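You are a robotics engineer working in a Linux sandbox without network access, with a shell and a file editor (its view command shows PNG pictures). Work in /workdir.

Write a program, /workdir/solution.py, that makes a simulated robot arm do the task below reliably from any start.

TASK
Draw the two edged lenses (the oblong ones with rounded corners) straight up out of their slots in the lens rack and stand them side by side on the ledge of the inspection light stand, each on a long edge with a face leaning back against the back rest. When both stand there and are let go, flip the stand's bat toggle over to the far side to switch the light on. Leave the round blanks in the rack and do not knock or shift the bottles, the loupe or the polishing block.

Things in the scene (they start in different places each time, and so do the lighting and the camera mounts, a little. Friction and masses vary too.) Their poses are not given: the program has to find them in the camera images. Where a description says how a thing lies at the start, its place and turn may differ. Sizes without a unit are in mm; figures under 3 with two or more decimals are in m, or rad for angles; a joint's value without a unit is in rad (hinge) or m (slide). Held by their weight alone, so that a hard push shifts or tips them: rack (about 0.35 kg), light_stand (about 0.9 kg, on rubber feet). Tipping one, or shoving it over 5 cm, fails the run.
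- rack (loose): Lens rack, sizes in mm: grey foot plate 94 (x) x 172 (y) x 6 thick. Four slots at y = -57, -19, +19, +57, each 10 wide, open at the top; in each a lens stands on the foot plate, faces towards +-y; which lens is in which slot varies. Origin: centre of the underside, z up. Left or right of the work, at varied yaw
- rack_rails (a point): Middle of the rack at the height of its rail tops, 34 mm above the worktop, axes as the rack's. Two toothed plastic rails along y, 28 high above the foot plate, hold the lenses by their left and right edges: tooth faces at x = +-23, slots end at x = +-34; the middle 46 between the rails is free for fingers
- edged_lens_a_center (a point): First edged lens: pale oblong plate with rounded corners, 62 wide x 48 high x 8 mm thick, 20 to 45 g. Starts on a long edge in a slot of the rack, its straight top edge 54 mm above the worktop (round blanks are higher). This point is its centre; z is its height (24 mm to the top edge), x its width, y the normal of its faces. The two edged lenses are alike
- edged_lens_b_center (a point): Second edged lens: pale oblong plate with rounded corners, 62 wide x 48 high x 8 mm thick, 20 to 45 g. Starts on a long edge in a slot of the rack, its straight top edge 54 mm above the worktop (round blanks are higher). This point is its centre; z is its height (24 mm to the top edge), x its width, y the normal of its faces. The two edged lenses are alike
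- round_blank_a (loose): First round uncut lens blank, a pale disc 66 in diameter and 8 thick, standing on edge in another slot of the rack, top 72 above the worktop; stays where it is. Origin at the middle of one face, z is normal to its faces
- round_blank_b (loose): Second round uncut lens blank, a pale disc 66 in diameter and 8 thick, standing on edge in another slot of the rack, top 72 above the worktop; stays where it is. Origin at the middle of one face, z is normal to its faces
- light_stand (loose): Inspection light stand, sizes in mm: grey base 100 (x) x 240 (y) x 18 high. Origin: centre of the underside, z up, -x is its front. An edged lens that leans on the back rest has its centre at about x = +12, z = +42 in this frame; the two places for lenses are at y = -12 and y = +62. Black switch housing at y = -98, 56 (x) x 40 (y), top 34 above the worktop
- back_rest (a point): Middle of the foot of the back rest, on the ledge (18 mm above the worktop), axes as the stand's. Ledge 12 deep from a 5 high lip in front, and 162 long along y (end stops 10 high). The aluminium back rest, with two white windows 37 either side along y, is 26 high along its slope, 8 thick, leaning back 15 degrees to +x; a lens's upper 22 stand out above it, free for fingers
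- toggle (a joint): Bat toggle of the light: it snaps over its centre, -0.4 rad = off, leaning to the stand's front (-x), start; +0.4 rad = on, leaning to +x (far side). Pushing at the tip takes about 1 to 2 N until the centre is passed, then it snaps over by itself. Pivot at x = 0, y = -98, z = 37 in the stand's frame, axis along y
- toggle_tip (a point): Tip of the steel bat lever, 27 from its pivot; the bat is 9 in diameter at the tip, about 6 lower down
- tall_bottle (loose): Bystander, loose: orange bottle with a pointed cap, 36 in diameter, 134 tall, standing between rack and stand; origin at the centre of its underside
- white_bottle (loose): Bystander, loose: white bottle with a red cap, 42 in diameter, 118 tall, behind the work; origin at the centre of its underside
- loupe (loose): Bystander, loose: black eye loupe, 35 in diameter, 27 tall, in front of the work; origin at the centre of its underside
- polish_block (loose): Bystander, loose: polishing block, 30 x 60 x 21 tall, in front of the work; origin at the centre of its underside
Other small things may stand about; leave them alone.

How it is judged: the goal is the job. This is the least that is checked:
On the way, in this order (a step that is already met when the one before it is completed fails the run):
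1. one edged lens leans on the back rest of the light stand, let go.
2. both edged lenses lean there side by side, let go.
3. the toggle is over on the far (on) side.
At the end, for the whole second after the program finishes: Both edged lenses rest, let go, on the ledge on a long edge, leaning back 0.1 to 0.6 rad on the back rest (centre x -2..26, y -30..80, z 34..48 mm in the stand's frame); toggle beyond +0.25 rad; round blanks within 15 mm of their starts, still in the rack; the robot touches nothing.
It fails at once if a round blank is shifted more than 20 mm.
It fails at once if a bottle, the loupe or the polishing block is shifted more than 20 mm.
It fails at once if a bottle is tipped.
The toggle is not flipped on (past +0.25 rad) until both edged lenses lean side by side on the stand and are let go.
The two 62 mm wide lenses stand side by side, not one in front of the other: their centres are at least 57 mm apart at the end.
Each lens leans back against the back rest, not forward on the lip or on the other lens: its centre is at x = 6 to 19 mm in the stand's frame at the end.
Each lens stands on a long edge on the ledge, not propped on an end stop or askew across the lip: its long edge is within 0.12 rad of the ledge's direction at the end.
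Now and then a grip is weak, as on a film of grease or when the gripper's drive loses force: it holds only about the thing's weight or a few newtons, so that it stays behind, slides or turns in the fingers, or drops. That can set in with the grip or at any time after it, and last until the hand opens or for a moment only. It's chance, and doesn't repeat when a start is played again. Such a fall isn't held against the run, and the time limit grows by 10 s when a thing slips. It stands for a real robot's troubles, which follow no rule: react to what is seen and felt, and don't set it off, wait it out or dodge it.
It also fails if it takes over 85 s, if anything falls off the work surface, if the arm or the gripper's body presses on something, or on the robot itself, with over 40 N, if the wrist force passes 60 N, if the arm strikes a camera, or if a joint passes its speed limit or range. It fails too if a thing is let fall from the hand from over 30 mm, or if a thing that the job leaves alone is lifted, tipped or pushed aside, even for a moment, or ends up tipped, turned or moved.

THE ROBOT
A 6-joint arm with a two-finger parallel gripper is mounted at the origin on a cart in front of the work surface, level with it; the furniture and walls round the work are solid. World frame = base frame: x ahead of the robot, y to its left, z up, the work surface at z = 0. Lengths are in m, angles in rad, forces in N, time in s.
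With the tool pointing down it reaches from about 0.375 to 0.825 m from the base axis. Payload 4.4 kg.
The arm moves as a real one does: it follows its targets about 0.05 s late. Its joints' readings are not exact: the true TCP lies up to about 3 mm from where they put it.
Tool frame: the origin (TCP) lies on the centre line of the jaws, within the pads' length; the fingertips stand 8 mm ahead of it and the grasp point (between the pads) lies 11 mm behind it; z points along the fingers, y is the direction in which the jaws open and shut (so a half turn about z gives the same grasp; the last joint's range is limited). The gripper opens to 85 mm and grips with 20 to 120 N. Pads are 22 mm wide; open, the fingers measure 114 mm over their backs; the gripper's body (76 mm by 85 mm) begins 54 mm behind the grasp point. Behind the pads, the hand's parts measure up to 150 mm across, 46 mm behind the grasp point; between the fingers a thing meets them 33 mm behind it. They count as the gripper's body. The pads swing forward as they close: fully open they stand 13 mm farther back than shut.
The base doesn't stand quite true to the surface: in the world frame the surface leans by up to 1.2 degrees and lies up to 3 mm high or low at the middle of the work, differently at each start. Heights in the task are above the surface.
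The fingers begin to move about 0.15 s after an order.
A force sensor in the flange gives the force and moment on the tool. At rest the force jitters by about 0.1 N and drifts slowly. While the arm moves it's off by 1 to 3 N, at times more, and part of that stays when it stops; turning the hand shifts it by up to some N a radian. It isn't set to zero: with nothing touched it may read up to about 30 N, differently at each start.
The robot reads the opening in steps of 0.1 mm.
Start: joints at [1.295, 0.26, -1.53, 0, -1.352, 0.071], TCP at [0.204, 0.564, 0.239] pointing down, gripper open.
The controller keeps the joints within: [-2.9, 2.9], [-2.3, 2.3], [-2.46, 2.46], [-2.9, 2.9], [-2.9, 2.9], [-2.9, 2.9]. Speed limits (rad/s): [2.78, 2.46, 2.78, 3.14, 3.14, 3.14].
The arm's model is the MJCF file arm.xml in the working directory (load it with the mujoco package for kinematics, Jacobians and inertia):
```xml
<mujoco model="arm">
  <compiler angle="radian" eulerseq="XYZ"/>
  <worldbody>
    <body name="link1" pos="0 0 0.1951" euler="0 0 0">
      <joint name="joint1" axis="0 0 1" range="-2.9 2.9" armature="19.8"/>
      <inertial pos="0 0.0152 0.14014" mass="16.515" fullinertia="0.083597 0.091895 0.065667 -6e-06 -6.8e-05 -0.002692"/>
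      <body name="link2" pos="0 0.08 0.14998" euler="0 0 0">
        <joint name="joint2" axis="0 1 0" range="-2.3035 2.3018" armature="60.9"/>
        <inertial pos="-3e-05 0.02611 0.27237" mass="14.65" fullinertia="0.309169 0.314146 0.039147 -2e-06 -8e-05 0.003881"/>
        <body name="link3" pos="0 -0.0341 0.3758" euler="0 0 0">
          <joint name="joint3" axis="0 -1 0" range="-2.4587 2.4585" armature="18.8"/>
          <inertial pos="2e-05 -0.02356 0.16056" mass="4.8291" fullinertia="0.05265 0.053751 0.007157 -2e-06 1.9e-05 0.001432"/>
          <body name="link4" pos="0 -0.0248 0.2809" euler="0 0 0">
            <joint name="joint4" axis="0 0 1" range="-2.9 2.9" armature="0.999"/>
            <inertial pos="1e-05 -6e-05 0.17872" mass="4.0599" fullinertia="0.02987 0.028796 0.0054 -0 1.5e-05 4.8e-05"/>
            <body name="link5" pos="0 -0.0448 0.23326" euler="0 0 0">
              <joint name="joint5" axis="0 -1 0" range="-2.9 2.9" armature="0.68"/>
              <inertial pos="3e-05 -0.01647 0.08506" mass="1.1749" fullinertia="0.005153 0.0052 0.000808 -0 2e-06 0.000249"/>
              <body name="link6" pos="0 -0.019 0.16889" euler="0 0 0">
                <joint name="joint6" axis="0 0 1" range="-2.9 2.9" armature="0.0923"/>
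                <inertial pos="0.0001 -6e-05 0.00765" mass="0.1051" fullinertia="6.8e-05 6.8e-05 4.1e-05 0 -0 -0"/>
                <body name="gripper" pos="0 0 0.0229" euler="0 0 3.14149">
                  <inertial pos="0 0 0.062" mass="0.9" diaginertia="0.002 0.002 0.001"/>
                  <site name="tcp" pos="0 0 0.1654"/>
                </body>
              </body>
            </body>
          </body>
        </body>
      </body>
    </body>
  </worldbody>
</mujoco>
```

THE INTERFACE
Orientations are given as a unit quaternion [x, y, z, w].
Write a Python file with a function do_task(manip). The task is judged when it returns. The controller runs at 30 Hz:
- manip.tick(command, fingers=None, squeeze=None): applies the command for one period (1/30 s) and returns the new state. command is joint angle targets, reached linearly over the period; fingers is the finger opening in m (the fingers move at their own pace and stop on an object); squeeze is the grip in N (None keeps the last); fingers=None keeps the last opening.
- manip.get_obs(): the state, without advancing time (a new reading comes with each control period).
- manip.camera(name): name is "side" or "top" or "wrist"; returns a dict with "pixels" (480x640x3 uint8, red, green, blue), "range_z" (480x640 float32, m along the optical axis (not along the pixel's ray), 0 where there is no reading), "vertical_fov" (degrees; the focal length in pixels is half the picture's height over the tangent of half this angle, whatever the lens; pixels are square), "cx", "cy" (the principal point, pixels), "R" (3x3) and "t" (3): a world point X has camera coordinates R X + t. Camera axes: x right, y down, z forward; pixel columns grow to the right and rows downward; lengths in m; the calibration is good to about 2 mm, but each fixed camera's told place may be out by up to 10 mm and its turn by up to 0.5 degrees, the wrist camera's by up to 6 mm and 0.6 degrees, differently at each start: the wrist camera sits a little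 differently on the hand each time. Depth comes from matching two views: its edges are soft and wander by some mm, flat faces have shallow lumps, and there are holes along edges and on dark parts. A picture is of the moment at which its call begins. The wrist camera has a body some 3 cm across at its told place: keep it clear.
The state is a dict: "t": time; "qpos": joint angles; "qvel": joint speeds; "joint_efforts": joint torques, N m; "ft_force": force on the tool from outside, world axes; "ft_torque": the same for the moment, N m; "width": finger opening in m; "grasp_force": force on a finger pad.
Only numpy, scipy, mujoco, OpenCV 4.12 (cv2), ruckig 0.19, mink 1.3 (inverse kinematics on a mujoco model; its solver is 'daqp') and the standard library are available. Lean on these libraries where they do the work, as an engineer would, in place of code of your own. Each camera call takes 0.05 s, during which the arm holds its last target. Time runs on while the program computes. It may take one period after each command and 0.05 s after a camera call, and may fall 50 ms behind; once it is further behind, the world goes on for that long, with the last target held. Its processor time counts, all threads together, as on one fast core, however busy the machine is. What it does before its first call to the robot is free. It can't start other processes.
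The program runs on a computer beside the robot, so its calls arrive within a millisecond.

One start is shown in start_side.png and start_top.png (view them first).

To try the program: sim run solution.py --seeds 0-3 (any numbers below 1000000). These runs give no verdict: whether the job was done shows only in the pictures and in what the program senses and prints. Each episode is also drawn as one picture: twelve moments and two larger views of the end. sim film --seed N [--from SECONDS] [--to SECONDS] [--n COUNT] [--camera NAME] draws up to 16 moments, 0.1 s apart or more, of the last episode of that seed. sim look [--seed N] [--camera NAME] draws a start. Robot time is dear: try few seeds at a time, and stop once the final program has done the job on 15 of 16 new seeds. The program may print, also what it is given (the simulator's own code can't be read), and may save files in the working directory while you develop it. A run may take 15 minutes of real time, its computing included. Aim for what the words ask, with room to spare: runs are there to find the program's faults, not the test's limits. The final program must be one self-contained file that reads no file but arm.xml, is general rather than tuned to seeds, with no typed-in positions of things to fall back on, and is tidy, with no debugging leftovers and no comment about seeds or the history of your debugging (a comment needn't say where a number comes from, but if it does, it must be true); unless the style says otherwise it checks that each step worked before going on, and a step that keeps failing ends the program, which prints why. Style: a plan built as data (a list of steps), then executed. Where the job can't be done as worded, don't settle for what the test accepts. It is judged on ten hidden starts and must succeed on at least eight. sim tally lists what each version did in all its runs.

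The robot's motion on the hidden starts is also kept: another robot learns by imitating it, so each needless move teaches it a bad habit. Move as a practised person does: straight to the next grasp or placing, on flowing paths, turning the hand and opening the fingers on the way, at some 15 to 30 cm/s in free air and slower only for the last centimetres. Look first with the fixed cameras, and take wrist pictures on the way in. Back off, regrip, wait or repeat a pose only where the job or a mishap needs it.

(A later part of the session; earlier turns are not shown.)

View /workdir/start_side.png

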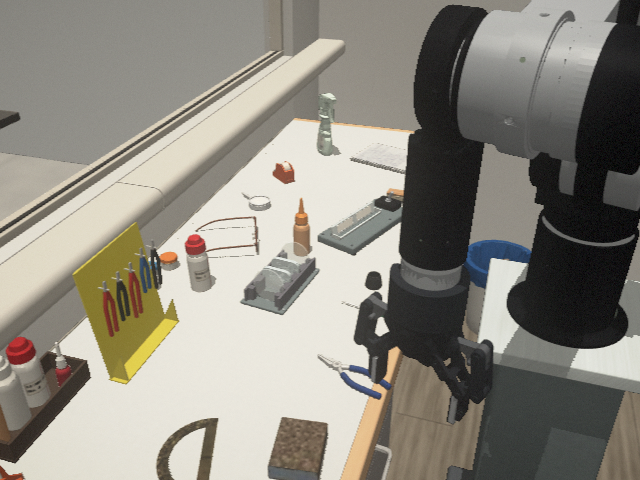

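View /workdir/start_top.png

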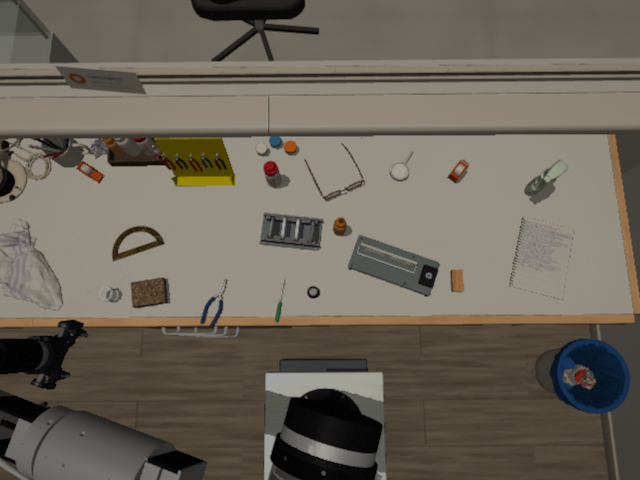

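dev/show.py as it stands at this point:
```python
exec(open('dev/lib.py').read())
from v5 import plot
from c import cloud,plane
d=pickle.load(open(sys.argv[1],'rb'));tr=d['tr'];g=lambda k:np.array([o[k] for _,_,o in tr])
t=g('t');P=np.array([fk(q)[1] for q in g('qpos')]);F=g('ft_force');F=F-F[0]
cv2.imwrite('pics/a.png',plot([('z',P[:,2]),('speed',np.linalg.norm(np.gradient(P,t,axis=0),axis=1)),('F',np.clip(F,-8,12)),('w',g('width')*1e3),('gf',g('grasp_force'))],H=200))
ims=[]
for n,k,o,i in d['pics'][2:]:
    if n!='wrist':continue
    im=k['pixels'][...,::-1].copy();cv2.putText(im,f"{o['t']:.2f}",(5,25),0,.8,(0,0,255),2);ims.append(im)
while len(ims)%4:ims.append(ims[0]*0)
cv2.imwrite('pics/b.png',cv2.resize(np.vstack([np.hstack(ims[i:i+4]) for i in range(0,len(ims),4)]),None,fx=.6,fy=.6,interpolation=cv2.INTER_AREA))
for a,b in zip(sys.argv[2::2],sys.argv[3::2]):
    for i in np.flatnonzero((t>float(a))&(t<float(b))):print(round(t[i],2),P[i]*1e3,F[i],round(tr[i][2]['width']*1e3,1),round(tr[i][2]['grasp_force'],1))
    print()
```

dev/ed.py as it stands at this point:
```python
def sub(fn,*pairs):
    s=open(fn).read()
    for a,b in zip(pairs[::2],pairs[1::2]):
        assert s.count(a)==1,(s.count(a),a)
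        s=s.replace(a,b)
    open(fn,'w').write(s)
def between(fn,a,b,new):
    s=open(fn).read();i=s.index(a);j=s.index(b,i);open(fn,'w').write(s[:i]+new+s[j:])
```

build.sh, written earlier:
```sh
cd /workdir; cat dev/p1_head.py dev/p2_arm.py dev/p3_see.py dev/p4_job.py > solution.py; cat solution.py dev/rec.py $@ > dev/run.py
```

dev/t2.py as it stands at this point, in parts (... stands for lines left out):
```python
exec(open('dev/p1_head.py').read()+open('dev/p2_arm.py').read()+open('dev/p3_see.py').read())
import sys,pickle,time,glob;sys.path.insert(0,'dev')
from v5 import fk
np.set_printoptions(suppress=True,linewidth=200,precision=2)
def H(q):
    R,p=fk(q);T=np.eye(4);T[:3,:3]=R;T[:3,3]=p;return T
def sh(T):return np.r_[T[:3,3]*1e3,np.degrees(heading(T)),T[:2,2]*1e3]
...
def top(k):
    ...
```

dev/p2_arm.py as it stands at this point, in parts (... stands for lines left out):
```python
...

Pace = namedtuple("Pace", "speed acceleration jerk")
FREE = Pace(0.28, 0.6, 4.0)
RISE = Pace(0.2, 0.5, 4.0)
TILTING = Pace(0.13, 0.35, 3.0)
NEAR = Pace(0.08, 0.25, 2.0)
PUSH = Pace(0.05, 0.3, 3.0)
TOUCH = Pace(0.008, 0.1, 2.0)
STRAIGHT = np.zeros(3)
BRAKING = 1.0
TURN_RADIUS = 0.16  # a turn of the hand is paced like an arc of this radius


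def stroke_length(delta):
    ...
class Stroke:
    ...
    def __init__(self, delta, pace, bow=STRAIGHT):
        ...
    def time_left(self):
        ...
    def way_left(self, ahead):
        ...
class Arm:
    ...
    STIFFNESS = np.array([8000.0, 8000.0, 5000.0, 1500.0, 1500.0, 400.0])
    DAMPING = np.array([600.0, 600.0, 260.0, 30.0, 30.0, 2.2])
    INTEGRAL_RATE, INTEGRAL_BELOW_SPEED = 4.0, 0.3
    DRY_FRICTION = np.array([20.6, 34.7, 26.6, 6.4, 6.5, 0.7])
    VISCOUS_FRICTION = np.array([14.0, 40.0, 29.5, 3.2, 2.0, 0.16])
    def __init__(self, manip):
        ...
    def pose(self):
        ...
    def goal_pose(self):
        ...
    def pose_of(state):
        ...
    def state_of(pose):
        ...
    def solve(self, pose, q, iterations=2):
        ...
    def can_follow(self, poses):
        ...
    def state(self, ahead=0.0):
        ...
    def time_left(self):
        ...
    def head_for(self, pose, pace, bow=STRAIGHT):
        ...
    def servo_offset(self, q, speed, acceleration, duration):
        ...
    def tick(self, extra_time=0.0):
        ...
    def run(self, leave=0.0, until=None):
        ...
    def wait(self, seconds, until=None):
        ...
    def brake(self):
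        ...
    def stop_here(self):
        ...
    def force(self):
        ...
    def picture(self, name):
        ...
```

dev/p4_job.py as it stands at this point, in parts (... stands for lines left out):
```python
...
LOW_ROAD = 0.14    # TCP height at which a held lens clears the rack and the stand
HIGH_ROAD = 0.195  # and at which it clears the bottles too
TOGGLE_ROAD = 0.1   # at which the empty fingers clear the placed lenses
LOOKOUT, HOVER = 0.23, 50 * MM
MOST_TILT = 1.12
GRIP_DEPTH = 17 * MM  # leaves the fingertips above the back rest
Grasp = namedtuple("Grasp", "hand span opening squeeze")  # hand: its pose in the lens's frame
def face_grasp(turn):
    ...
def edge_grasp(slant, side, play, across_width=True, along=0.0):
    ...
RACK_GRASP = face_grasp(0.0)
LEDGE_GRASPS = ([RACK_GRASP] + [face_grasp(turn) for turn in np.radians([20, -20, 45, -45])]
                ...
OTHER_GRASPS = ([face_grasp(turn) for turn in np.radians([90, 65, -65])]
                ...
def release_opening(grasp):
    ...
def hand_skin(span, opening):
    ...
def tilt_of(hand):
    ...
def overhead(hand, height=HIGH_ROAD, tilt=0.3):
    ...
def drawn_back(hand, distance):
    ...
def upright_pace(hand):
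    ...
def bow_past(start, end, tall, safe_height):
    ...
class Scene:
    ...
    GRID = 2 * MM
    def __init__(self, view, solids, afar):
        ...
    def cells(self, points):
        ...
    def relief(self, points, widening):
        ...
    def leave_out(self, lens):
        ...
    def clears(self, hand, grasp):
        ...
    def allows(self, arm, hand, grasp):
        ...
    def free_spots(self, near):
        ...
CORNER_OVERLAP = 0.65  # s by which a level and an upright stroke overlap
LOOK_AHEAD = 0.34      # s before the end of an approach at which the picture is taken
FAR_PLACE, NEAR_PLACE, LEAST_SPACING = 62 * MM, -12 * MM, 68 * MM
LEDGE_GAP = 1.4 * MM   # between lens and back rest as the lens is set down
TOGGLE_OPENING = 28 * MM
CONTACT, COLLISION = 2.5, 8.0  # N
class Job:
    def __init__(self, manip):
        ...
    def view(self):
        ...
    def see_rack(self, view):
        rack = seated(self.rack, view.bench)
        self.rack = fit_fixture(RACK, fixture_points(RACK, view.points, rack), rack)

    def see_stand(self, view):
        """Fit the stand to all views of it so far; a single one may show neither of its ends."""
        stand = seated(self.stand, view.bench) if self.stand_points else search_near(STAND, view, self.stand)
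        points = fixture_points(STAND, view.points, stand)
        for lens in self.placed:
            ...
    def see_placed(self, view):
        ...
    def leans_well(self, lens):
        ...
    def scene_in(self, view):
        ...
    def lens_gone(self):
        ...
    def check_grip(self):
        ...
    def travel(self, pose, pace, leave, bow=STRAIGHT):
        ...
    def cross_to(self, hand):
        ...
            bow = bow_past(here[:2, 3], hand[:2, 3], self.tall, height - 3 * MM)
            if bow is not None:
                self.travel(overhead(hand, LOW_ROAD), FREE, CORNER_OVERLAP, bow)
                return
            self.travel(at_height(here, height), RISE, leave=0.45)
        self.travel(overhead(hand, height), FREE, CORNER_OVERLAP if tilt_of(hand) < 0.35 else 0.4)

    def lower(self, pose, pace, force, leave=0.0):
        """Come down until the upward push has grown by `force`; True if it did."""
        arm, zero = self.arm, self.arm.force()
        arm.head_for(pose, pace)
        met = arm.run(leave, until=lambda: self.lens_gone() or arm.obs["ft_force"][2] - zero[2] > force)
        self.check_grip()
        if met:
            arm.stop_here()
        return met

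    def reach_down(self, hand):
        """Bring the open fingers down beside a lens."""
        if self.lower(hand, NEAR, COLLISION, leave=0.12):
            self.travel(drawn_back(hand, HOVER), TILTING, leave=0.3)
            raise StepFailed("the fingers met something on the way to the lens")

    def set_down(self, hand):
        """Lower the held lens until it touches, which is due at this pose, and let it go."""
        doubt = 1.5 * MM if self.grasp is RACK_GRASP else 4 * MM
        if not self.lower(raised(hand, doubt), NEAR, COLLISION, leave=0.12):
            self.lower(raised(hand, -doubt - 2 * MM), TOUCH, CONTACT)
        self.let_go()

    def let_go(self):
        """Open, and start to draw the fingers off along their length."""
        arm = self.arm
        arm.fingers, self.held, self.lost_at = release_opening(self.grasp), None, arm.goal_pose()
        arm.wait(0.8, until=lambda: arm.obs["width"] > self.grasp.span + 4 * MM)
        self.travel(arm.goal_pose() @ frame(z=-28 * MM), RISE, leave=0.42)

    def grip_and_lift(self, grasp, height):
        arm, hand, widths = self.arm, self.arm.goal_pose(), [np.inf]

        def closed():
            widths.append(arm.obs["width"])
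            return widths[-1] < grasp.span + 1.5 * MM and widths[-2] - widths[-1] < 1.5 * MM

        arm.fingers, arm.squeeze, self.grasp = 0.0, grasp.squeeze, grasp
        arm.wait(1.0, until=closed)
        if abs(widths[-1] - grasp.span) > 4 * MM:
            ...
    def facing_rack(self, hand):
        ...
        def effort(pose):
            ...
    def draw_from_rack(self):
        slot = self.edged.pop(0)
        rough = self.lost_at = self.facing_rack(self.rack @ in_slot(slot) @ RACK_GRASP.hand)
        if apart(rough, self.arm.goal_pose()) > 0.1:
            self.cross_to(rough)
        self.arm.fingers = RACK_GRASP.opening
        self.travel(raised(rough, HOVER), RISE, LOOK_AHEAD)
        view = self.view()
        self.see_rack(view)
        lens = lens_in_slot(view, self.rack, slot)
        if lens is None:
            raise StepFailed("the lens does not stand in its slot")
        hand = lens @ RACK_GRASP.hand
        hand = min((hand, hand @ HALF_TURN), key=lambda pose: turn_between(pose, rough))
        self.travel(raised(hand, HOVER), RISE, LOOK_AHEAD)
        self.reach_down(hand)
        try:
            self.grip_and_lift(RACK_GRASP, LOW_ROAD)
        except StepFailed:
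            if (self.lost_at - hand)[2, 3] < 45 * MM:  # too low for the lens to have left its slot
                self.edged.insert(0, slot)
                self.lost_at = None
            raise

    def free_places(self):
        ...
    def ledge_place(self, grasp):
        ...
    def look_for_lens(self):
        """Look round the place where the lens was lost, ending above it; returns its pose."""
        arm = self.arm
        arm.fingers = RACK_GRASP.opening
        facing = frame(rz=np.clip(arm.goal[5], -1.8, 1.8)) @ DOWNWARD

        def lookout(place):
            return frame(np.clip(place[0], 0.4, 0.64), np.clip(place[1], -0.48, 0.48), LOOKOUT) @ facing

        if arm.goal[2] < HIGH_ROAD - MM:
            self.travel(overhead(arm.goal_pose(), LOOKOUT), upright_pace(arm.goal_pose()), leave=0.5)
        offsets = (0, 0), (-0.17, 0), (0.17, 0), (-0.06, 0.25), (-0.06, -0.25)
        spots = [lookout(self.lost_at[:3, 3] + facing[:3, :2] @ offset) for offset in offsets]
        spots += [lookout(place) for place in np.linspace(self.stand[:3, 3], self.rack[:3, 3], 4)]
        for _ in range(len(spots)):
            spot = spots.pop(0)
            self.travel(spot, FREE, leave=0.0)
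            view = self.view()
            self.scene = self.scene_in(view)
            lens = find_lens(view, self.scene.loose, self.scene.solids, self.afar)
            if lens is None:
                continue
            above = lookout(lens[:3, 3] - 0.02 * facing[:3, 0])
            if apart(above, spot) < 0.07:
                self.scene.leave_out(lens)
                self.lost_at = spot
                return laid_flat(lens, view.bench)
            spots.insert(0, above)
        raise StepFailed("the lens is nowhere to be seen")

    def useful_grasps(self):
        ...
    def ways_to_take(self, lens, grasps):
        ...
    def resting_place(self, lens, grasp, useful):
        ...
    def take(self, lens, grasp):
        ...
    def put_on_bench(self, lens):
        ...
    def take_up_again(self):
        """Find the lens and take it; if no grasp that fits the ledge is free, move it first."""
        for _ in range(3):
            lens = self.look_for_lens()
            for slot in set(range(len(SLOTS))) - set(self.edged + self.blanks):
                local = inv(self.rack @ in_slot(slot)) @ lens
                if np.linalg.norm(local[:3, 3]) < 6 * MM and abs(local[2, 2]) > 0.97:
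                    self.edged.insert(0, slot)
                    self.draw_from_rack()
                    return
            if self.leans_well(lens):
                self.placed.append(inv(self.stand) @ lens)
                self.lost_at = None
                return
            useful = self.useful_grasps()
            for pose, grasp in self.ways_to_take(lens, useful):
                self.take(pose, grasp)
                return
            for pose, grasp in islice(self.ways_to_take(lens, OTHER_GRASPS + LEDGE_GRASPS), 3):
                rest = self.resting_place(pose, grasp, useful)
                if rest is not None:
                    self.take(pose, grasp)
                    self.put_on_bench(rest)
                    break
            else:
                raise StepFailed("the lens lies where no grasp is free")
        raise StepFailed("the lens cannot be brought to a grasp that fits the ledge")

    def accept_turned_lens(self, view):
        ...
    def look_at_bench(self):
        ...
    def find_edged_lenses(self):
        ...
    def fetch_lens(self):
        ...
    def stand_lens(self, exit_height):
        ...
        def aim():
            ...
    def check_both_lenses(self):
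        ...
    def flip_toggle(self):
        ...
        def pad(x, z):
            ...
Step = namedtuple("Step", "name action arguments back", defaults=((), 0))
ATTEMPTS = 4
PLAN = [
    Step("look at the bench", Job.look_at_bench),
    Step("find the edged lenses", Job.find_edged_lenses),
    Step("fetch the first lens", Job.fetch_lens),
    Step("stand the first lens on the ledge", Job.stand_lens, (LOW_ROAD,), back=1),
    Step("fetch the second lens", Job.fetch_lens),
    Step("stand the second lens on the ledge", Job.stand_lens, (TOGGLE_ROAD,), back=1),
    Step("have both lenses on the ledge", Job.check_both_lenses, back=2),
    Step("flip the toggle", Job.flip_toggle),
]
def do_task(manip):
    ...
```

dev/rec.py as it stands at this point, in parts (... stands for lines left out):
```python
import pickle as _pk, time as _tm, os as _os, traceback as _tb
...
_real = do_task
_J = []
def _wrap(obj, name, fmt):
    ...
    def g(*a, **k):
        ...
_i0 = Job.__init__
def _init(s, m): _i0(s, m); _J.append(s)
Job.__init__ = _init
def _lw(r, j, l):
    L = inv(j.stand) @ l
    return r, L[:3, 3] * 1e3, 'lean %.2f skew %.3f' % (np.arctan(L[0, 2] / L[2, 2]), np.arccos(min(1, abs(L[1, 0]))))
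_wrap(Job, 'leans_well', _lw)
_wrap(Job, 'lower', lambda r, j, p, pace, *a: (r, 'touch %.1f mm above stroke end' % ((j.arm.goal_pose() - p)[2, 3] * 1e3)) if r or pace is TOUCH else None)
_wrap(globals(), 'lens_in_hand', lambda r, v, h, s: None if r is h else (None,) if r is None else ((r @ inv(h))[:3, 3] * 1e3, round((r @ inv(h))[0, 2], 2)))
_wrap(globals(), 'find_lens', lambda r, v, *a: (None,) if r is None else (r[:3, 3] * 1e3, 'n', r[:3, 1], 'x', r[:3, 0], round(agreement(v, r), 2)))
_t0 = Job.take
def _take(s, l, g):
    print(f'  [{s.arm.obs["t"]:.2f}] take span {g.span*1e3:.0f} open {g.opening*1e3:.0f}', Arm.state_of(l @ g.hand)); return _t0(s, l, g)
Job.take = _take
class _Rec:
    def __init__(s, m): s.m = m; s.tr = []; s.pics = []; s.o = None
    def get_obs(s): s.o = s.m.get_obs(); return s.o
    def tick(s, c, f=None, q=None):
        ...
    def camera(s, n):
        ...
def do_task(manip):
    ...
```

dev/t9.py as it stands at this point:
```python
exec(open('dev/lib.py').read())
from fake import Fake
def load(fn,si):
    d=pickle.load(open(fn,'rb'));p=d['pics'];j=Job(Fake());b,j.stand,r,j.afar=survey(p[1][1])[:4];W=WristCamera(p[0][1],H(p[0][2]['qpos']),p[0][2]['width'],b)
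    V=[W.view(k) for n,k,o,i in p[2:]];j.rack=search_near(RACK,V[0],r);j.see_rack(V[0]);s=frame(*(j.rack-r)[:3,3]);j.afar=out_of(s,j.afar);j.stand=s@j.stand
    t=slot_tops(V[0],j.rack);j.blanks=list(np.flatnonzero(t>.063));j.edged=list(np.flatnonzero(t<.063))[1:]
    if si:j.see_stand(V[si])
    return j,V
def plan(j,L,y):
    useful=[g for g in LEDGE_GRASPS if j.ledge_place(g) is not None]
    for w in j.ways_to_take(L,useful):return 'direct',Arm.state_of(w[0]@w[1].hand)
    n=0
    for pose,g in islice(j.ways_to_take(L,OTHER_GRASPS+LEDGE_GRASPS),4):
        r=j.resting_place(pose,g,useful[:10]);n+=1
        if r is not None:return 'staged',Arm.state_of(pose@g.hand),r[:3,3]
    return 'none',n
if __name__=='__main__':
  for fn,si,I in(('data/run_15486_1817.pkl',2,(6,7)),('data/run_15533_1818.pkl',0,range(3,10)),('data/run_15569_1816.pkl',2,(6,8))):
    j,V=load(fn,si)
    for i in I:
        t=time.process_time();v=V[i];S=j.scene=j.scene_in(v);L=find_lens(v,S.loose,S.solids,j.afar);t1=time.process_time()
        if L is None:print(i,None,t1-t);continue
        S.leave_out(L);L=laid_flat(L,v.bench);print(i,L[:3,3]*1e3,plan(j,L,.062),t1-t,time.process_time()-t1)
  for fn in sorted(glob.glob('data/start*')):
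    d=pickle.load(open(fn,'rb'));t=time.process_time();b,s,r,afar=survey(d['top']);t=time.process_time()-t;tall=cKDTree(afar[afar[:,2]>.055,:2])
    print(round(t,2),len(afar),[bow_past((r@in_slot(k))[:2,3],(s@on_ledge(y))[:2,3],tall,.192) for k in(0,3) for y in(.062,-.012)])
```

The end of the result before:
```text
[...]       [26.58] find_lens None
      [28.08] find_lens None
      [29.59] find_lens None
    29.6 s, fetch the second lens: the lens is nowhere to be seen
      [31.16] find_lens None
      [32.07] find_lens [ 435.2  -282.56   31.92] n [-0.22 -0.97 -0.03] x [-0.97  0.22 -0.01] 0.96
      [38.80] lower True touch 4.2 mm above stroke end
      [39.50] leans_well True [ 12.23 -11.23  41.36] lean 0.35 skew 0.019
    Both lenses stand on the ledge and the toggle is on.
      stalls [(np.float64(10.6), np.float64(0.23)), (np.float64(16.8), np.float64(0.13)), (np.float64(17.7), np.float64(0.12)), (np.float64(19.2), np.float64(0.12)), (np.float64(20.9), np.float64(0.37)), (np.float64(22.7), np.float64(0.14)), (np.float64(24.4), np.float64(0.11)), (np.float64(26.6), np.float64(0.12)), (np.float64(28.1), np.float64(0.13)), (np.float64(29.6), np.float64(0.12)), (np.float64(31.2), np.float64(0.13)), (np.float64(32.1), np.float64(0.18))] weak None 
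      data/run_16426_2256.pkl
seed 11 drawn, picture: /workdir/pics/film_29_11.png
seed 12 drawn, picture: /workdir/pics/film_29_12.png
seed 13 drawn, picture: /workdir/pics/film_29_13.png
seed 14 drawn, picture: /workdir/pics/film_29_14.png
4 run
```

```bash
cd /workdir; python dev/show.py data/run_16304_2251.pkl 6.9 7.6; python dev/show.py data/run_16426_2256.pkl
```

View /workdir/pics/b.png

```text
6.91 [ 498.99 -214.27  103.54] [ 2.57 -1.4   0.02] 7.2 26.2
6.94 [ 498.96 -215.    101.84] [ 2.58 -0.73 -0.12] 7.2 26.2
6.98 [ 498.95 -215.53  100.29] [ 2.35 -0.94  0.36] 7.2 26.2
7.01 [ 498.79 -215.85   98.62] [ 0.73 -0.38 -0.28] 7.2 26.2
7.04 [ 498.92 -216.16   97.06] [ 1.17 -0.02 -0.02] 7.2 26.2
7.08 [ 499.27 -216.3    95.4 ] [ 1.37 -0.01  0.34] 7.2 26.2
7.11 [ 499.5  -216.38   93.48] [ 0.81 -0.69  0.18] 7.2 26.2
7.14 [ 499.56 -216.4    91.32] [ 1.4  -0.55  0.61] 7.2 26.2
7.18 [ 499.48 -216.36   88.96] [ 0.28 -0.58  0.38] 7.2 26.2
7.21 [ 499.35 -216.31   86.5 ] [ 0.92 -0.72 -0.25] 7.2 26.2
7.24 [ 499.21 -216.25   83.97] [ 1.62 -0.08 -0.2 ] 7.2 26.2
7.28 [ 499.12 -216.22   81.45] [1.51 0.18 0.12] 8.6 0.0
7.31 [ 499.1  -216.21   78.93] [ 0.74 -0.77 -0.17] 9.4 0.0
7.34 [ 499.18 -216.23   76.42] [ 1.27 -0.16 -0.97] 9.5 0.0
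7.38 [ 499.3  -216.27   73.92] [ 1.35 -0.26 -0.97] 9.5 0.0
7.41 [ 499.46 -216.32   71.45] [ 0.79 -0.81 -0.57] 9.5 0.0
7.44 [ 499.58 -216.43   69.63] [ 4.75  1.14 78.34] 8.2 38.5
```

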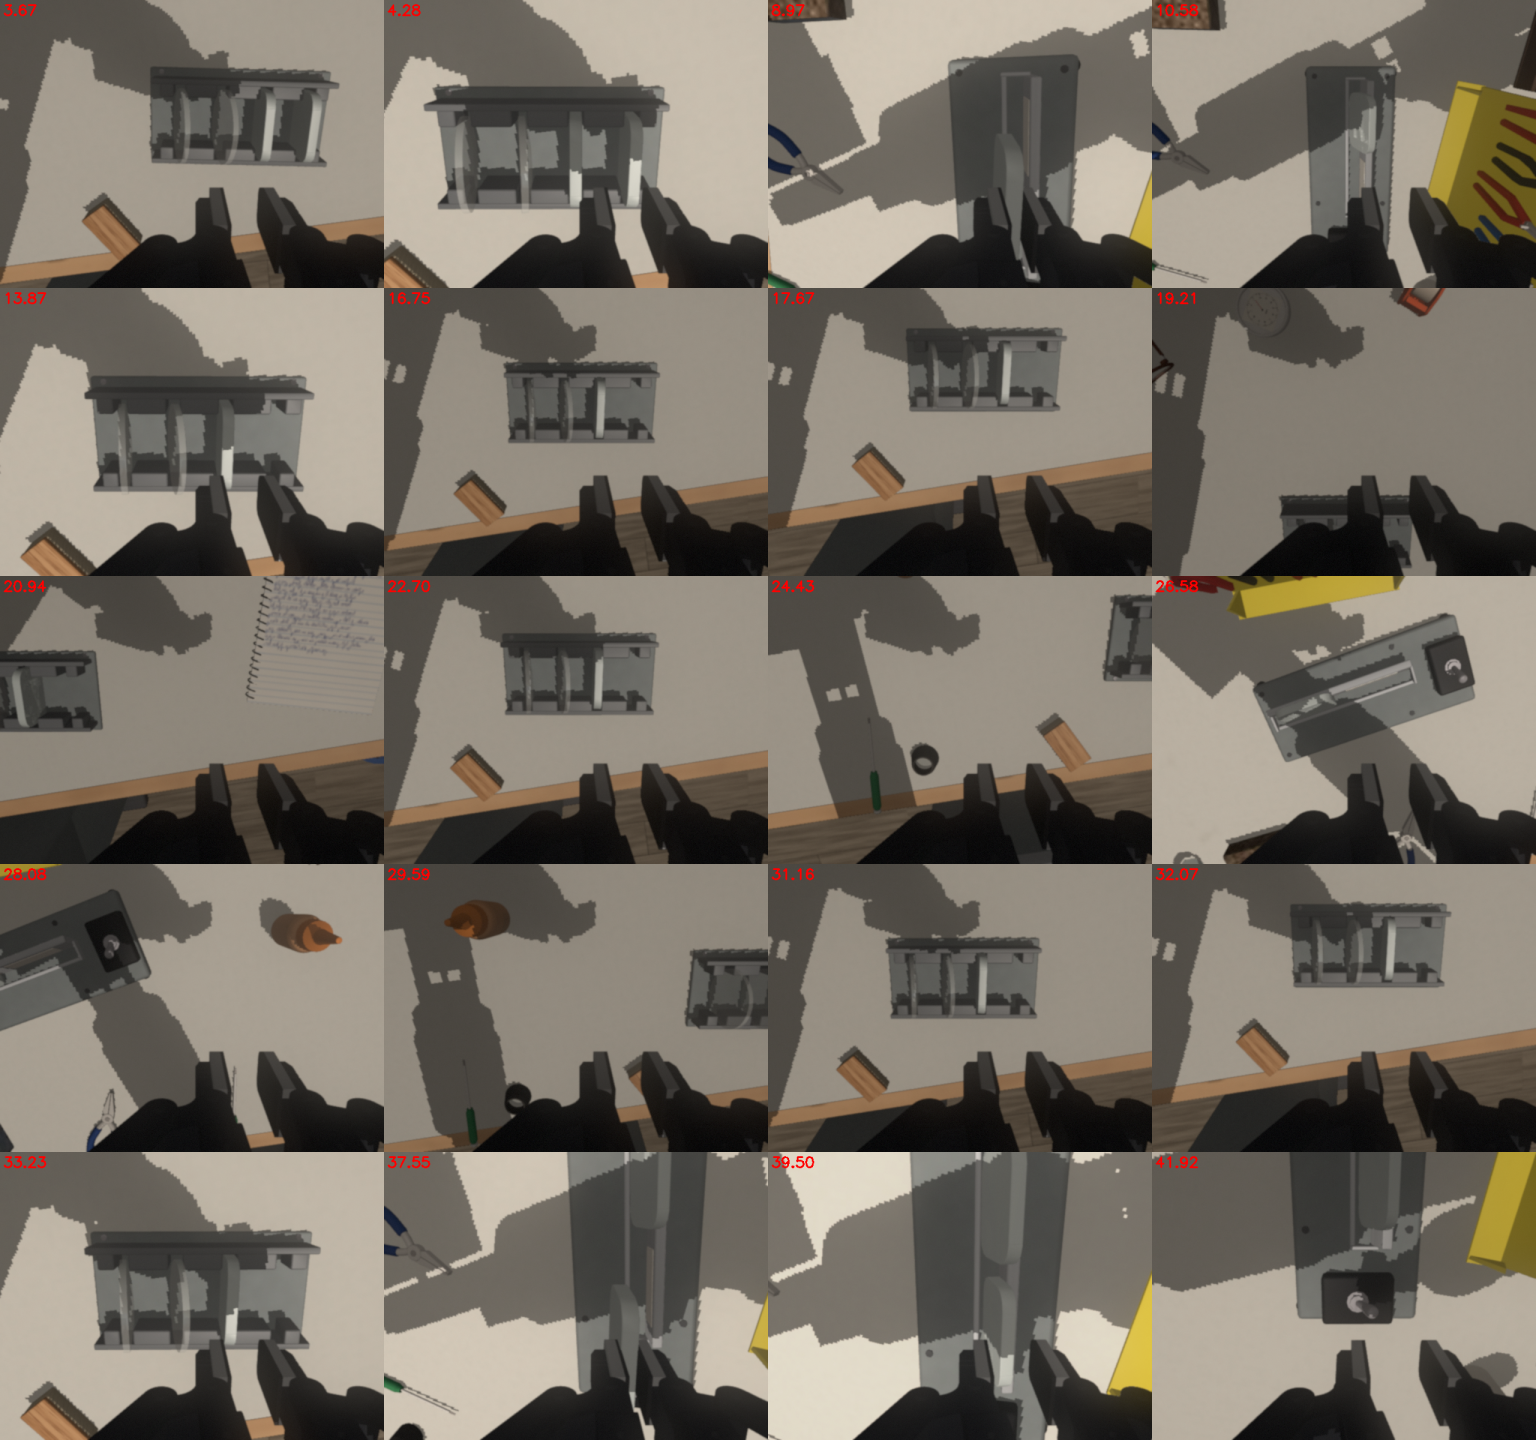

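```bash
cd /workdir; python - <<'E'
import sys;sys.path.insert(0,'dev')
from ed import *
sub('dev/p2_arm.py','TOUCH = Pace','WARY = Pace(0.018, 0.2, 2.0)\nTOUCH = Pace')
f='dev/p4_job.py'
between(f,'    def lower(','    def reach_down','''    def lower(self, pose, pace, force, leave=0.0, pause=lambda: False):
        """Come down until the upward push has grown by `force`; True if it did."""
        arm, zero = self.arm, self.arm.force()

        def met():
            return arm.obs["ft_force"][2] - zero[2] > force

        arm.head_for(pose, pace)
        arm.run(leave, until=lambda: self.lens_gone() or met() or pause())
        self.check_grip()
        if met():
            arm.stop_here()
        return met()

''')
between(f,'    def set_down','    def let_go','''    def set_down(self, hand):
        """Lower the held lens until it touches, which is due at this pose, and let it go."""
        arm, grips = self.arm, []
        doubt = 1.5 * MM if self.grasp is RACK_GRASP else 4 * MM

        def may_touch_early():
            """After a weak moment of the grip the lens may hang lower than it was seen."""
            grips.append(arm.obs["grasp_force"])
            return min(grips) < 0.6 * self.grasp.squeeze and arm.state()[2] - hand[2, 3] < 2 * GRIP_DEPTH

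        if not self.lower(raised(hand, doubt), NEAR, COLLISION, leave=0.12, pause=may_touch_early):
            pace = TOUCH
            if may_touch_early():
                arm.brake()
                pace = WARY
            self.lower(raised(hand, -doubt - 2 * MM), pace, CONTACT)
        self.let_go()

''')
sub(f,'''            lens = find_lens(view, self.scene.loose, self.scene.solids, self.afar)
            if lens is None:
''','''            rack = seated(self.rack, view.bench)
            for slot in set(range(len(SLOTS))) - set(self.edged + self.blanks):
                if lens_in_slot(view, rack, slot) is not None:
                    self.edged.insert(0, slot)
                    return None
            lens = find_lens(view, self.scene.loose, self.scene.solids, self.afar)
            if lens is None:
''','''ending above it; returns its pose."""''','''ending above it.

        Returns its pose, or None if it has fallen back into a slot.
        """''')
between(f,'''            for slot in set(range(len(SLOTS))) - set(self.edged + self.blanks):
                local''','            if self.leans_well(lens):','''            if lens is None:
                self.draw_from_rack()
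                return
''')
sub('dev/rec.py','if r or pace is TOUCH','if r or pace is not NEAR')
E
sh dev/build.sh; cat > dev/t12.py <<'E'
exec(open('dev/t9.py').read().split("if __name__")[0])
j,V=load('data/run_16426_2256.pkl',2);j.edged=[]
for i in (5,6,8,9,14,15):
    v=V[i];S=j.scene_in(v);rack=seated(j.rack,v.bench)
    print(i,[lens_in_slot(v,rack,s) is not None for s in range(4)],len(S.loose),find_lens(v,S.loose,S.solids,j.afar) is not None,[(into(rack,p[:3,3])*1e3,round(l*1e3),round(b*1e3)) for p,l,b in islice(flat_patches(S.loose),10) if abs(into(rack,p[:3,3])[1])<.08])
    L=rack@in_slot(1);print('   ',(lens_distance(into(L,S.loose))<.003).sum(),evidence(v,L),can_rest_at(L,v.bench,S.solids,j.afar))
E
python dev/t12.py
```

```text
5 [False, True, False, False] 956 False [(array([  3.45, -16.66,  53.45]), 51, 5)]
    139 (np.float64(0.5209336795008118), np.float64(0.4790663204991879)) True
6 [False, True, False, False] 1049 False [(array([  3.34, -15.71,  53.15]), 51, 5)]
    201 (np.float64(0.34047778871804757), np.float64(0.6351096341532986)) True
8 [False, True, False, False] 12388 True [(array([  3.15, -21.68,  32.48]), 57, 46), (array([ -2.28, -17.16,  52.78]), 38, 7)]
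    686 (np.float64(0.8426858527888108), np.float64(0.05876578578987319)) True
9 [False, True, False, False] 988 False [(array([  2.89, -17.12,  53.34]), 47, 5)]
    153 (np.float64(0.6046800451560393), np.float64(0.3953199548439606)) True
14 [False, True, False, False] 971 False [(array([ -3.27, -16.88,  53.23]), 37, 4)]
    143 (np.float64(0.5816407342450912), np.float64(0.4183592657549087)) True
15 [False, True, False, False] 1036 False [(array([  3.56, -15.81,  53.35]), 50, 5)]
    180 (np.float64(0.19626662740585368), np.float64(0.7708737610834507)) True
```

```bash
cd /workdir && sh dev/build.sh && wc -l solution.py && sed -n 1,520p solution.py
```

```bash
cd /workdir && sed -n 520,900p solution.py
```

```bash
cd /workdir && sed -n 900,1400p solution.py
```

```text
1432 solution.py
"""Stand two edged lenses from the rack on the inspection light, then switch it on.

The top camera finds the rack and the stand roughly. Wrist depth pictures, taken on
the way in and calibrated against the finger pads, fix them to about a millimetre.
The job is the list of steps in PLAN; each step checks its own result. A lens that
slips out of the hand is looked for and taken up again with whatever grasp is free.
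Lengths are in m and angles in rad, except in tables that say mm.
"""
from collections import Counter, namedtuple
from contextlib import suppress
from functools import cache
from itertools import islice, product

import cv2
import mink
import mujoco
import numpy as np
import ruckig
from scipy.optimize import least_squares
from scipy.sparse.csgraph import connected_components
from scipy.spatial import cKDTree
from scipy.spatial.transform import Rotation

MM = 1e-3
PERIOD = 1 / 30
CAMERA_TIME = 0.05


class StepFailed(Exception):
    """A step did not have the effect it should have."""


# ---------------------------------------------------------------- rigid frames

def frame(x=0.0, y=0.0, z=0.0, rx=0.0, ry=0.0, rz=0.0):
    """4x4 pose from a place and turns about z, then the new x, then the new y."""
    pose = np.eye(4)
    pose[:3, :3] = Rotation.from_euler("ZXY", [rz, rx, ry]).as_matrix()
    pose[:3, 3] = x, y, z
    return pose


def out_of(pose, points):
    """Points given in `pose`, in its parent's coordinates."""
    return points @ pose[:3, :3].T + pose[:3, 3]


def into(pose, points):
    """Points given in the parent's coordinates, in those of `pose`."""
    return (points - pose[:3, 3]) @ pose[:3, :3]


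def heading(pose):
    return np.arctan2(pose[1, 0], pose[0, 0])


def wrap(angle):
    return (angle + np.pi) % (2 * np.pi) - np.pi


def raised(pose, height):
    return frame(z=height) @ pose


def at_height(pose, z):
    return raised(pose, z - pose[2, 3])


def apart(pose, other):
    """Horizontal distance between two poses."""
    return np.linalg.norm(pose[:2, 3] - other[:2, 3])


def turn_between(pose, other):
    return np.arccos(np.clip((np.sum(pose[:3, :3] * other[:3, :3]) - 1) / 2, -1, 1))


inv = np.linalg.inv
DOWNWARD, HALF_TURN = frame(rx=np.pi), frame(rz=np.pi)


# ---------------------------------------------------------------- the arm

Pace = namedtuple("Pace", "speed acceleration jerk")
FREE = Pace(0.28, 0.6, 4.0)
RISE = Pace(0.2, 0.5, 4.0)
TILTING = Pace(0.13, 0.35, 3.0)
NEAR = Pace(0.08, 0.25, 2.0)
PUSH = Pace(0.05, 0.3, 3.0)
WARY = Pace(0.018, 0.2, 2.0)
TOUCH = Pace(0.008, 0.1, 2.0)
STRAIGHT = np.zeros(3)
BRAKING = 1.0
TURN_RADIUS = 0.16  # a turn of the hand is paced like an arc of this radius


def stroke_length(delta):
    return max(np.linalg.norm(delta[:3]), TURN_RADIUS * np.linalg.norm(delta[3:]), 1e-6)


class Stroke:
    """A jerk-limited move, straight or bowed. Strokes add up, so overlapping ones round corners."""

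    def __init__(self, delta, pace, bow=STRAIGHT):
        self.delta, self.bow, self.time = delta, np.r_[bow, np.zeros(3)], 0.0
        self.length = np.hypot(stroke_length(delta), 2.5 * np.linalg.norm(bow))
        request = ruckig.InputParameter(1)
        request.target_position = [self.length]
        request.max_velocity, request.max_acceleration, request.max_jerk = ([v] for v in pace)
        self.profile = ruckig.Trajectory(1)
        ruckig.Ruckig(1).calculate(request, self.profile)

    def time_left(self):
        return self.profile.duration - self.time

    def way_left(self, ahead):
        time = np.clip(self.time + ahead, 0.0, self.profile.duration)
        done = self.profile.at_time(time)[0][0] / self.length
        return (1 - done) * (self.delta - 4 * done * self.bow)


class Arm:
    """Cartesian motion. The hand's state is x, y, z and its turns from pointing down."""

    # Joint servo and friction, identified from recorded moves of this arm.
    STIFFNESS = np.array([8000.0, 8000.0, 5000.0, 1500.0, 1500.0, 400.0])
    DAMPING = np.array([600.0, 600.0, 260.0, 30.0, 30.0, 2.2])
    INTEGRAL_RATE, INTEGRAL_BELOW_SPEED = 4.0, 0.3
    DRY_FRICTION = np.array([20.6, 34.7, 26.6, 6.4, 6.5, 0.7])
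    VISCOUS_FRICTION = np.array([14.0, 40.0, 29.5, 3.2, 2.0, 0.16])

    def __init__(self, manip):
        self.manip = manip
        self.model = mujoco.MjModel.from_xml_path("arm.xml")
        self.data = mujoco.MjData(self.model)
        self.configuration = mink.Configuration(self.model)
        self.task = mink.FrameTask("tcp", "site", position_cost=1.0, orientation_cost=0.3)
        self.limits = [mink.ConfigurationLimit(self.model)]
        self.obs = manip.get_obs()
        self.q = np.array(self.obs["qpos"])
        self.home, self.command = self.q.copy(), self.q.copy()
        self.offset, self.integral = np.zeros(6), np.zeros(6)
        self.goal = self.state_of(self.pose())
        self.strokes, self.owed_time = [], 0.0
        self.fingers = self.squeeze = None
        self.forces = [self.obs["ft_force"]]

    def pose(self):
        """The TCP's pose by the joint readings."""
        self.configuration.update(self.obs["qpos"])
        return self.configuration.get_transform_frame_to_world("tcp", "site").as_matrix()

    def goal_pose(self):
        return self.pose_of(self.goal)

    @staticmethod
    def pose_of(state):
        return frame(*state) @ DOWNWARD

    @staticmethod
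    def state_of(pose):
        """The heading is taken on the branch that the last joint can reach."""
        rz, rx, ry = Rotation.from_matrix((pose @ DOWNWARD)[:3, :3]).as_euler("ZXY")
        bearing = np.arctan2(pose[1, 3], pose[0, 3])
        return np.r_[pose[:3, 3], rx, ry, bearing + wrap(rz - bearing)]

    def solve(self, pose, q, iterations=2):
        self.configuration.update(q)
        self.task.set_target(mink.SE3.from_matrix(pose))
        for _ in range(iterations):
            step = mink.solve_ik(self.configuration, [self.task], 1.0, "daqp", 1e-6, limits=self.limits)
            self.configuration.integrate_inplace(step, 1.0)
        return self.configuration.q

    def can_follow(self, poses):
        """Whether the joints can take the hand through `poses`, clear of limits and singularity."""
        states = [self.state_of(pose) for pose in poses]
        bearing = np.arctan2(states[0][1], states[0][0])
        q = self.solve(poses[0], np.r_[bearing, self.home[1:5], np.clip(bearing - states[0][5], -2.8, 2.8)], 6)
        for start, end in zip(states, states[1:]):
            for state in np.linspace(start, end, 2 + int(stroke_length(end - start) / 0.02)):
                previous, q = q, self.solve(self.pose_of(state), q)
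                near_limit = np.any(np.abs(q) > self.model.jnt_range[:, 1] - 0.06)
                missed = np.linalg.norm(self.task.compute_error(self.configuration)) > 0.003
                if near_limit or missed or q[4] > -0.3 or np.abs(q - previous).max() > 0.3:
                    return False
        return True

    def state(self, ahead=0.0):
        return self.goal - sum(stroke.way_left(ahead) for stroke in self.strokes)

    def time_left(self):
        return max((stroke.time_left() for stroke in self.strokes), default=0.0)

    def head_for(self, pose, pace, bow=STRAIGHT):
        """Start a stroke that ends at `pose`, on top of those under way."""
        goal = self.state_of(pose)
        self.strokes.append(Stroke(goal - self.goal, pace, bow))
        self.goal = goal

    def servo_offset(self, q, speed, acceleration, duration):
        """Target offset that makes the servo supply the torque for inertia and friction."""
        self.data.qpos[:] = q
        mujoco.mj_forward(self.model, self.data)
        torque = np.zeros(6)
        mujoco.mj_mulM(self.model, self.data, torque, acceleration)
        torque += self.DRY_FRICTION * np.tanh(speed / 0.004) + self.VISCOUS_FRICTION * speed
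        lag = self.DAMPING / self.STIFFNESS / duration
        offset = (torque / self.STIFFNESS - self.integral + lag * self.offset) / (1 + lag)
        if np.abs(q + offset - self.command).max() < self.INTEGRAL_BELOW_SPEED * PERIOD:
            self.integral += self.INTEGRAL_RATE * duration * (offset + self.offset) / 2
        self.offset = offset
        return offset

    def tick(self, extra_time=0.0):
        duration = PERIOD + extra_time + self.owed_time
        self.owed_time = 0.0
        for stroke in self.strokes:
            stroke.time += duration
        self.strokes = [stroke for stroke in self.strokes if stroke.time_left() > 0]
        q = self.solve(self.pose_of(self.state()), self.q)
        q_next = self.solve(self.pose_of(self.state(PERIOD)), q)
        before, after = (q - self.q) / duration, (q_next - q) / PERIOD
        acceleration = 2 * (after - before) / (duration + PERIOD)
        self.command = q + self.servo_offset(q, (before + after) / 2, acceleration, duration)
        self.q = q
        self.obs = self.manip.tick(self.command, self.fingers, self.squeeze)
        self.forces.append(self.obs["ft_force"])

    def run(self, leave=0.0, until=None):
        """Move on until `leave` seconds of motion remain; True if `until` ended it sooner."""
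        while self.time_left() > leave:
            self.tick()
            if until and until():
                return True
        return False

    def wait(self, seconds, until=None):
        for _ in range(round(seconds / PERIOD)):
            self.tick()
            if until and until():
                return True
        return False

    def brake(self):
        """Give up the strokes under way and run out smoothly."""
        here = self.state()
        velocity = (here - self.state(-PERIOD)) / PERIOD
        speed = max(stroke_length(velocity), 1e-4)
        seconds = max(speed / BRAKING, PERIOD)
        stroke = Stroke(velocity * seconds, Pace(speed, 2 * speed / seconds, 4 * speed / seconds ** 2))
        stroke.time = stroke.profile.duration / 2
        self.strokes, self.goal = [stroke], here + stroke.way_left(0.0)

    def stop_here(self):
        """End a slow move on contact: hold the pose that was actually reached."""
        self.strokes, self.goal = [], self.state_of(self.pose())
        self.q = self.solve(self.goal_pose(), self.q)

    def force(self):
        """The wrist force over the last few readings."""
        return np.mean(self.forces[-5:], axis=0)

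    def picture(self, name):
        """The target stands still during a picture; the ticks round it make up for that."""
        if self.strokes:
            self.tick(CAMERA_TIME / 2)
            self.owed_time = CAMERA_TIME / 2
        return self.manip.camera(name)


# ---------------------------------------------------------------- shapes

CELL, MAP_CEILING = 4 * MM, 36 * MM
WORK_AREA = (0.25, -0.65), (0.9, 0.65)


def gap_distance(gaps):
    """Signed distance of a box from the gaps to its pairs of faces."""
    return np.sqrt(sum(np.maximum(gap, 0) ** 2 for gap in gaps)) + np.minimum(np.maximum.reduce(gaps), 0)


class Shape:
    """A union of boxes: rows of centre and half sizes in mm, then a lean about y if any."""

    def __init__(self, rows):
        rows = np.array([(*row, 0)[:7] for row in rows], float)
        self.centres, self.halves, self.leans = rows[:, :3] * MM, rows[:, 3:6] * MM, rows[:, 6]
        self.footprint = self.halves[0, :2]
        self.radius = np.max(np.linalg.norm(np.abs(self.centres - self.centres[0]) + self.halves, axis=1)) + 0.01

    def distance(self, points):
        x, y, z = (points[:, i, None] - self.centres[:, i] for i in range(3))
        cos, sin = np.cos(self.leans), np.sin(self.leans)
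        local = x * cos - z * sin, y, x * sin + z * cos
        return gap_distance([np.abs(local[i]) - self.halves[:, i] for i in range(3)]).min(axis=1)

    def covers(self, points, margin):
        return (np.abs(points[:, :2]) < self.footprint + margin).all(axis=1)

    def surface(self, spacing):
        """Points on the boxes' faces, their corners included."""
        parts = []
        for centre, half, lean in zip(self.centres, self.halves, self.leans):
            grid = np.stack(np.meshgrid(*(np.linspace(-1, 1, 2 + int(2 * h / spacing)) for h in half)), -1)
            parts.append(out_of(frame(*centre, ry=lean), grid[(np.abs(grid) == 1).any(axis=-1)] * half))
        return np.vstack(parts)

    def templates(self):
        """For a range of yaws: the heights seen from above, and the footprint with a border."""
        reach = int((np.linalg.norm(self.footprint) + 0.02) / CELL)
        cells = np.mgrid[-reach:reach + 1, -reach:reach + 1].reshape(2, -1).T * CELL
        tops = np.minimum(self.centres[:, 2] + self.halves[:, 2], MAP_CEILING)
        templates = {}
        for yaw in np.radians(np.arange(-90, 90, 5)):
            grid = cells @ frame(rz=yaw)[:2, :2]
            inside = (self.halves[:, :2] - np.abs(grid[:, None] - self.centres[:, :2])) / CELL + 0.5
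            maps = (np.clip(inside, 0, 1).prod(axis=2) * tops).max(axis=1), self.covers(grid, 0.012)
            heights, mask = (m.reshape(2 * reach + 1, -1).astype(np.float32) for m in maps)
            templates[yaw] = cv2.GaussianBlur(heights, (0, 0), 1.0), mask
        return templates


SLOTS = np.array([-57, -19, 19, 57]) * MM
SLOT_FLOOR, EDGED_TOP, BLANK_TOP, BOTTLE_TOP = 6 * MM, 54 * MM, 72 * MM, 134 * MM
REST_LEAN, REST_FOOT, LEDGE_TOP, TOGGLE_Y = np.radians(15), 10 * MM, 18 * MM, -98 * MM
LENS_HALF, LENS_CORNER = np.array([31, 4, 24]) * MM, 12 * MM

TEETH = (-69, 7), (-38, 14), (0, 14), (38, 14), (69, 7)
RACK = Shape([(0, 0, 0, 47, 86, 6)]
             + [(x, 0, 0, 3, 86, 34) for x in (-37, 37)]
             + [(x, y, 0, 6, half, 34) for x in (-29, 29) for y, half in TEETH])
RACK_FROM_AFAR = Shape([(0, 0, 0, 47, 86, 6), (0, 0, 0, 41, 83, 28)])
STAND = Shape([(0, 0, 0, 50, 120, 18),                   # base
               (-4, 25, 18, 2, 85, 5),                   # lip
               (17.2, 25, 29.5, 4, 85, 13, REST_LEAN),   # back rest
               (4, -58, 18, 10, 2, 10),                  # end stops
               (4, 108, 18, 10, 2, 10),
               (0, -98, 18, 28, 20, 16)])                # switch housing
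TOGGLE = Shape([(0, -98, 50, 15, 5, 16)])
LENS_BOX = Shape([(0, 0, 0, *LENS_HALF / MM)])
BLANK = Shape([(0, 0, 0, 33, 4, 24), (0, 0, 9, 22, 4, 33)])  # about an edged lens's place in a slot
TEMPLATES = {shape: shape.templates() for shape in (RACK, RACK_FROM_AFAR, STAND)}
LENS_SYMMETRIES = np.eye(4), frame(rx=np.pi), frame(ry=np.pi), frame(rz=np.pi)
LENS_STANCES = frame(z=LENS_HALF[1], rx=np.pi / 2), frame(z=LENS_HALF[2]), frame(z=LENS_HALF[0], ry=np.pi / 2)


def lens_distance(points):
    """Signed distance from an edged lens: x is its width, y its thickness, z its height."""
    gaps = np.abs(points) - LENS_HALF
    outline = gap_distance([gaps[:, 0] + LENS_CORNER, gaps[:, 2] + LENS_CORNER]) - LENS_CORNER
    return gap_distance([outline, gaps[:, 1]])


def lens_samples():
    """Points well inside the lens's faces and along the middle of its rim, with their normals."""
    grid = np.mgrid[-31:32:2, 0:1, -24:25:2].reshape(3, -1).T * MM
    core = np.clip(grid, LENS_CORNER - LENS_HALF, LENS_HALF - LENS_CORNER) * [1, 0, 1]
    radius = np.linalg.norm(grid - core, axis=1)
    face, rim = grid[radius < LENS_CORNER - 1.5 * MM], np.abs(radius - LENS_CORNER) < MM
    outward = (grid - core)[rim] / radius[rim, None]
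    sides = [np.tile([0.0, side, 0.0], (len(face), 1)) for side in (-1, 1)]
    return (np.vstack([face + side * LENS_HALF[1] for side in sides] + [core[rim] + LENS_CORNER * outward]),
            np.vstack(sides + [outward]))


LENS_POINTS, LENS_NORMALS = lens_samples()


def in_slot(slot):
    """An edged lens standing in a slot, in the rack's frame."""
    return frame(0, SLOTS[slot], SLOT_FLOOR + LENS_HALF[2])


def on_ledge(y, gap=0.0):
    """A lens leaning on the ledge, in the stand's frame, `gap` in front of the back rest."""
    return frame(REST_FOOT - gap, y, LEDGE_TOP, rz=np.pi / 2, rx=REST_LEAN) @ frame(0, LENS_HALF[1], LENS_HALF[2])


PAD_HALF_WIDTH, PAD_THICKNESS = 11 * MM, 6.5 * MM
PAD_TIP_ROUNDING = 4.5 * MM  # in a picture, the pad's side ends this much short of the tip


def fingertip_reach(width):
    """How far the tips stand ahead of the TCP: the pads swing back on links as they open."""
    link, shut = 57.5 * MM, 5.7 * MM
    return 8 * MM + np.sqrt(link ** 2 - (width / 2 - shut) ** 2) - np.sqrt(link ** 2 - shut ** 2)


def finger_shape(span, opening):
    """The room the fingers take, in the tool frame, as they close from `opening` to `span`."""
    tip, travel = fingertip_reach(span) / MM, (opening - span) / 2 / MM
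    parts = (11, 7.5, 0, 38), (9, 14.5, 9, 50)  # half width, thickness, start and end behind the tip
    return Shape([(0, side * (span / MM + travel + thick) / 2, tip - (start + end) / 2,
                   half, (travel + thick) / 2, (end - start) / 2)
                  for side in (-1, 1) for half, thick, start, end in parts])


def hand_shape(opening):
    """Everything behind the fingers, in the tool frame."""
    front, half = fingertip_reach(opening) / MM - 42, opening / 2 / MM
    return Shape([(0, 0, front - 25, 20, half + 14, 25),   # finger links
                  (0, 0, front - 25, 14, half + 33, 25),
                  (0, 0, -84, 14, 64, 22),
                  (0, 0, -115, 38, 26, 50),                # rounded body
                  (0, 0, -115, 30, 43, 50),
                  (65, -10, -135, 27, 35, 20),             # camera
                  (0, 0, -230, 50, 50, 70),                # wrist
                  (0, 0, -360, 80, 80, 70)])


# ---------------------------------------------------------------- seeing

def camera_pose(picture):
    pose = np.eye(4)
    pose[:3, :3], pose[:3, 3] = picture["R"], picture["t"]
    return inv(pose)


def focal_length(picture):
    return len(picture["range_z"]) / 2 / np.tan(np.radians(picture["vertical_fov"]) / 2)


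def depth_towards(picture, points):
    """The depth read in the direction of points given in camera coordinates; 0 if none."""
    pixels = points[..., :2] / points[..., 2:] * focal_length(picture) + [picture["cx"], picture["cy"]]
    columns, rows = np.moveaxis(np.round(pixels).astype(int), -1, 0)
    height, width = picture["range_z"].shape
    inside = (rows >= 0) & (rows < height) & (columns >= 0) & (columns < width)
    return picture["range_z"][rows * inside, columns * inside] * inside


def camera_points(picture, stride, steepest=None):
    """Depth pixels as points; with `steepest`, without the soft flanks that hang from edges."""
    depth, focal = picture["range_z"][::stride, ::stride], focal_length(picture)
    keep = depth > 0
    if steepest:
        filled = np.where(keep, depth, cv2.medianBlur(np.ascontiguousarray(depth), 3))
        keep &= np.hypot(*np.gradient(filled)) < steepest * stride * depth / focal
    rows, columns = np.nonzero(keep)
    rays = np.c_[(columns * stride - picture["cx"]) / focal, (rows * stride - picture["cy"]) / focal, np.ones(len(rows))]
    return rays * depth[keep][:, None]


def thinned(points, count):
    return points[::len(points) // count + 1]


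def one_per_cube(points, size):
    cubes = np.floor(points / size).astype(np.int64) @ [1 << 40, 1 << 20, 1]
    return points[np.unique(cubes, return_index=True)[1]]


def without_specks(points, radius):
    return points[np.isfinite(cKDTree(points).query(points, [4], distance_upper_bound=radius)[0][:, 0])]


def fit_bench(points, guess):
    """Frame on the bench top, z along its normal, from the points near a guess of it."""
    heights = into(guess, points)[:, 2]
    near = (np.abs(heights) < 0.03) & (points[:, 0] > WORK_AREA[0][0])
    if near.sum() < 500:
        raise StepFailed("the bench top is not in view")
    points, heights = thinned(points[near], 4000), thinned(heights[near], 4000)
    design = np.c_[points[:, :2], np.ones(len(points))]
    # The bench is the lowest level that holds many points.
    counts, edges = np.histogram(heights, np.arange(-30, 31, 4) * MM)
    errors = heights - edges[np.argmax(counts > 0.4 * counts.max())] - 2 * MM
    band = 8 * MM
    for _ in range(8):
        keep = np.abs(errors) < band
        plane = np.linalg.lstsq(design[keep], points[keep, 2], rcond=None)[0]
        errors = points[:, 2] - design @ plane
        band = min(8 * MM, 4 * np.median(np.abs(errors[keep])))
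    return frame(z=plane[2], rx=plane[1], ry=-plane[0])


class HeightMap:
    """Mean heights of points over a rectangle, with the cells that were seen."""

    def __init__(self, points, low, high):
        self.low = np.array(low)
        size = np.ceil((np.array(high) - low) / CELL).astype(int)
        cells = np.round((points[:, :2] - low) / CELL).astype(int)
        keep = ((cells >= 0) & (cells < size)).all(axis=1)
        index = np.ravel_multi_index(cells[keep].T, size)
        count = np.bincount(index, minlength=size.prod()).reshape(size)
        total = np.bincount(index, np.clip(points[keep, 2], 0, MAP_CEILING), size.prod()).reshape(size)
        count, total = (cv2.GaussianBlur(a.astype(np.float32), (0, 0), 0.6) for a in (count, total))
        self.seen = (count > 0.05).astype(np.float32)
        self.heights = self.seen * total / np.maximum(count, 0.05)

    def match(self, templates, unseen_cost):
        """Best (mismatch, pose) among templates, given as {yaw: (heights, mask)}."""
        def correlate(image, template):
            return cv2.matchTemplate(image, template, cv2.TM_CCORR)

        best = np.inf, None
        for yaw, (heights, mask) in templates.items():
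            energy = heights ** 2 * mask
            seen_energy = correlate(self.seen, energy)
            error = correlate(self.heights ** 2, mask) - 2 * correlate(self.heights, heights * mask) + seen_energy
            cost = (error + unseen_cost * (energy.sum() - seen_energy)) / energy.sum()
            cell = np.unravel_index(cost.argmin(), cost.shape)
            if cost[cell] < best[0]:
                best = cost[cell], frame(*(self.low + (np.array(cell) + len(mask) // 2) * CELL), rz=yaw)
        return best


def fit_pose(points, distance, pose, free, scales=(3 * MM, 1 * MM)):
    """Adjust the `free` arguments of frame(), applied to `pose`, so that points lie on a surface."""
    local = into(pose, points)
    units = [0.02 if name.startswith("r") else MM for name in free]

    def change(values):
        return frame(**dict(zip(free, values * units)))

    def errors(values, scale):
        # The second part keeps what the points do not decide where it was.
        return np.r_[distance(into(change(values), local)) / scale, 0.1 * values]
```

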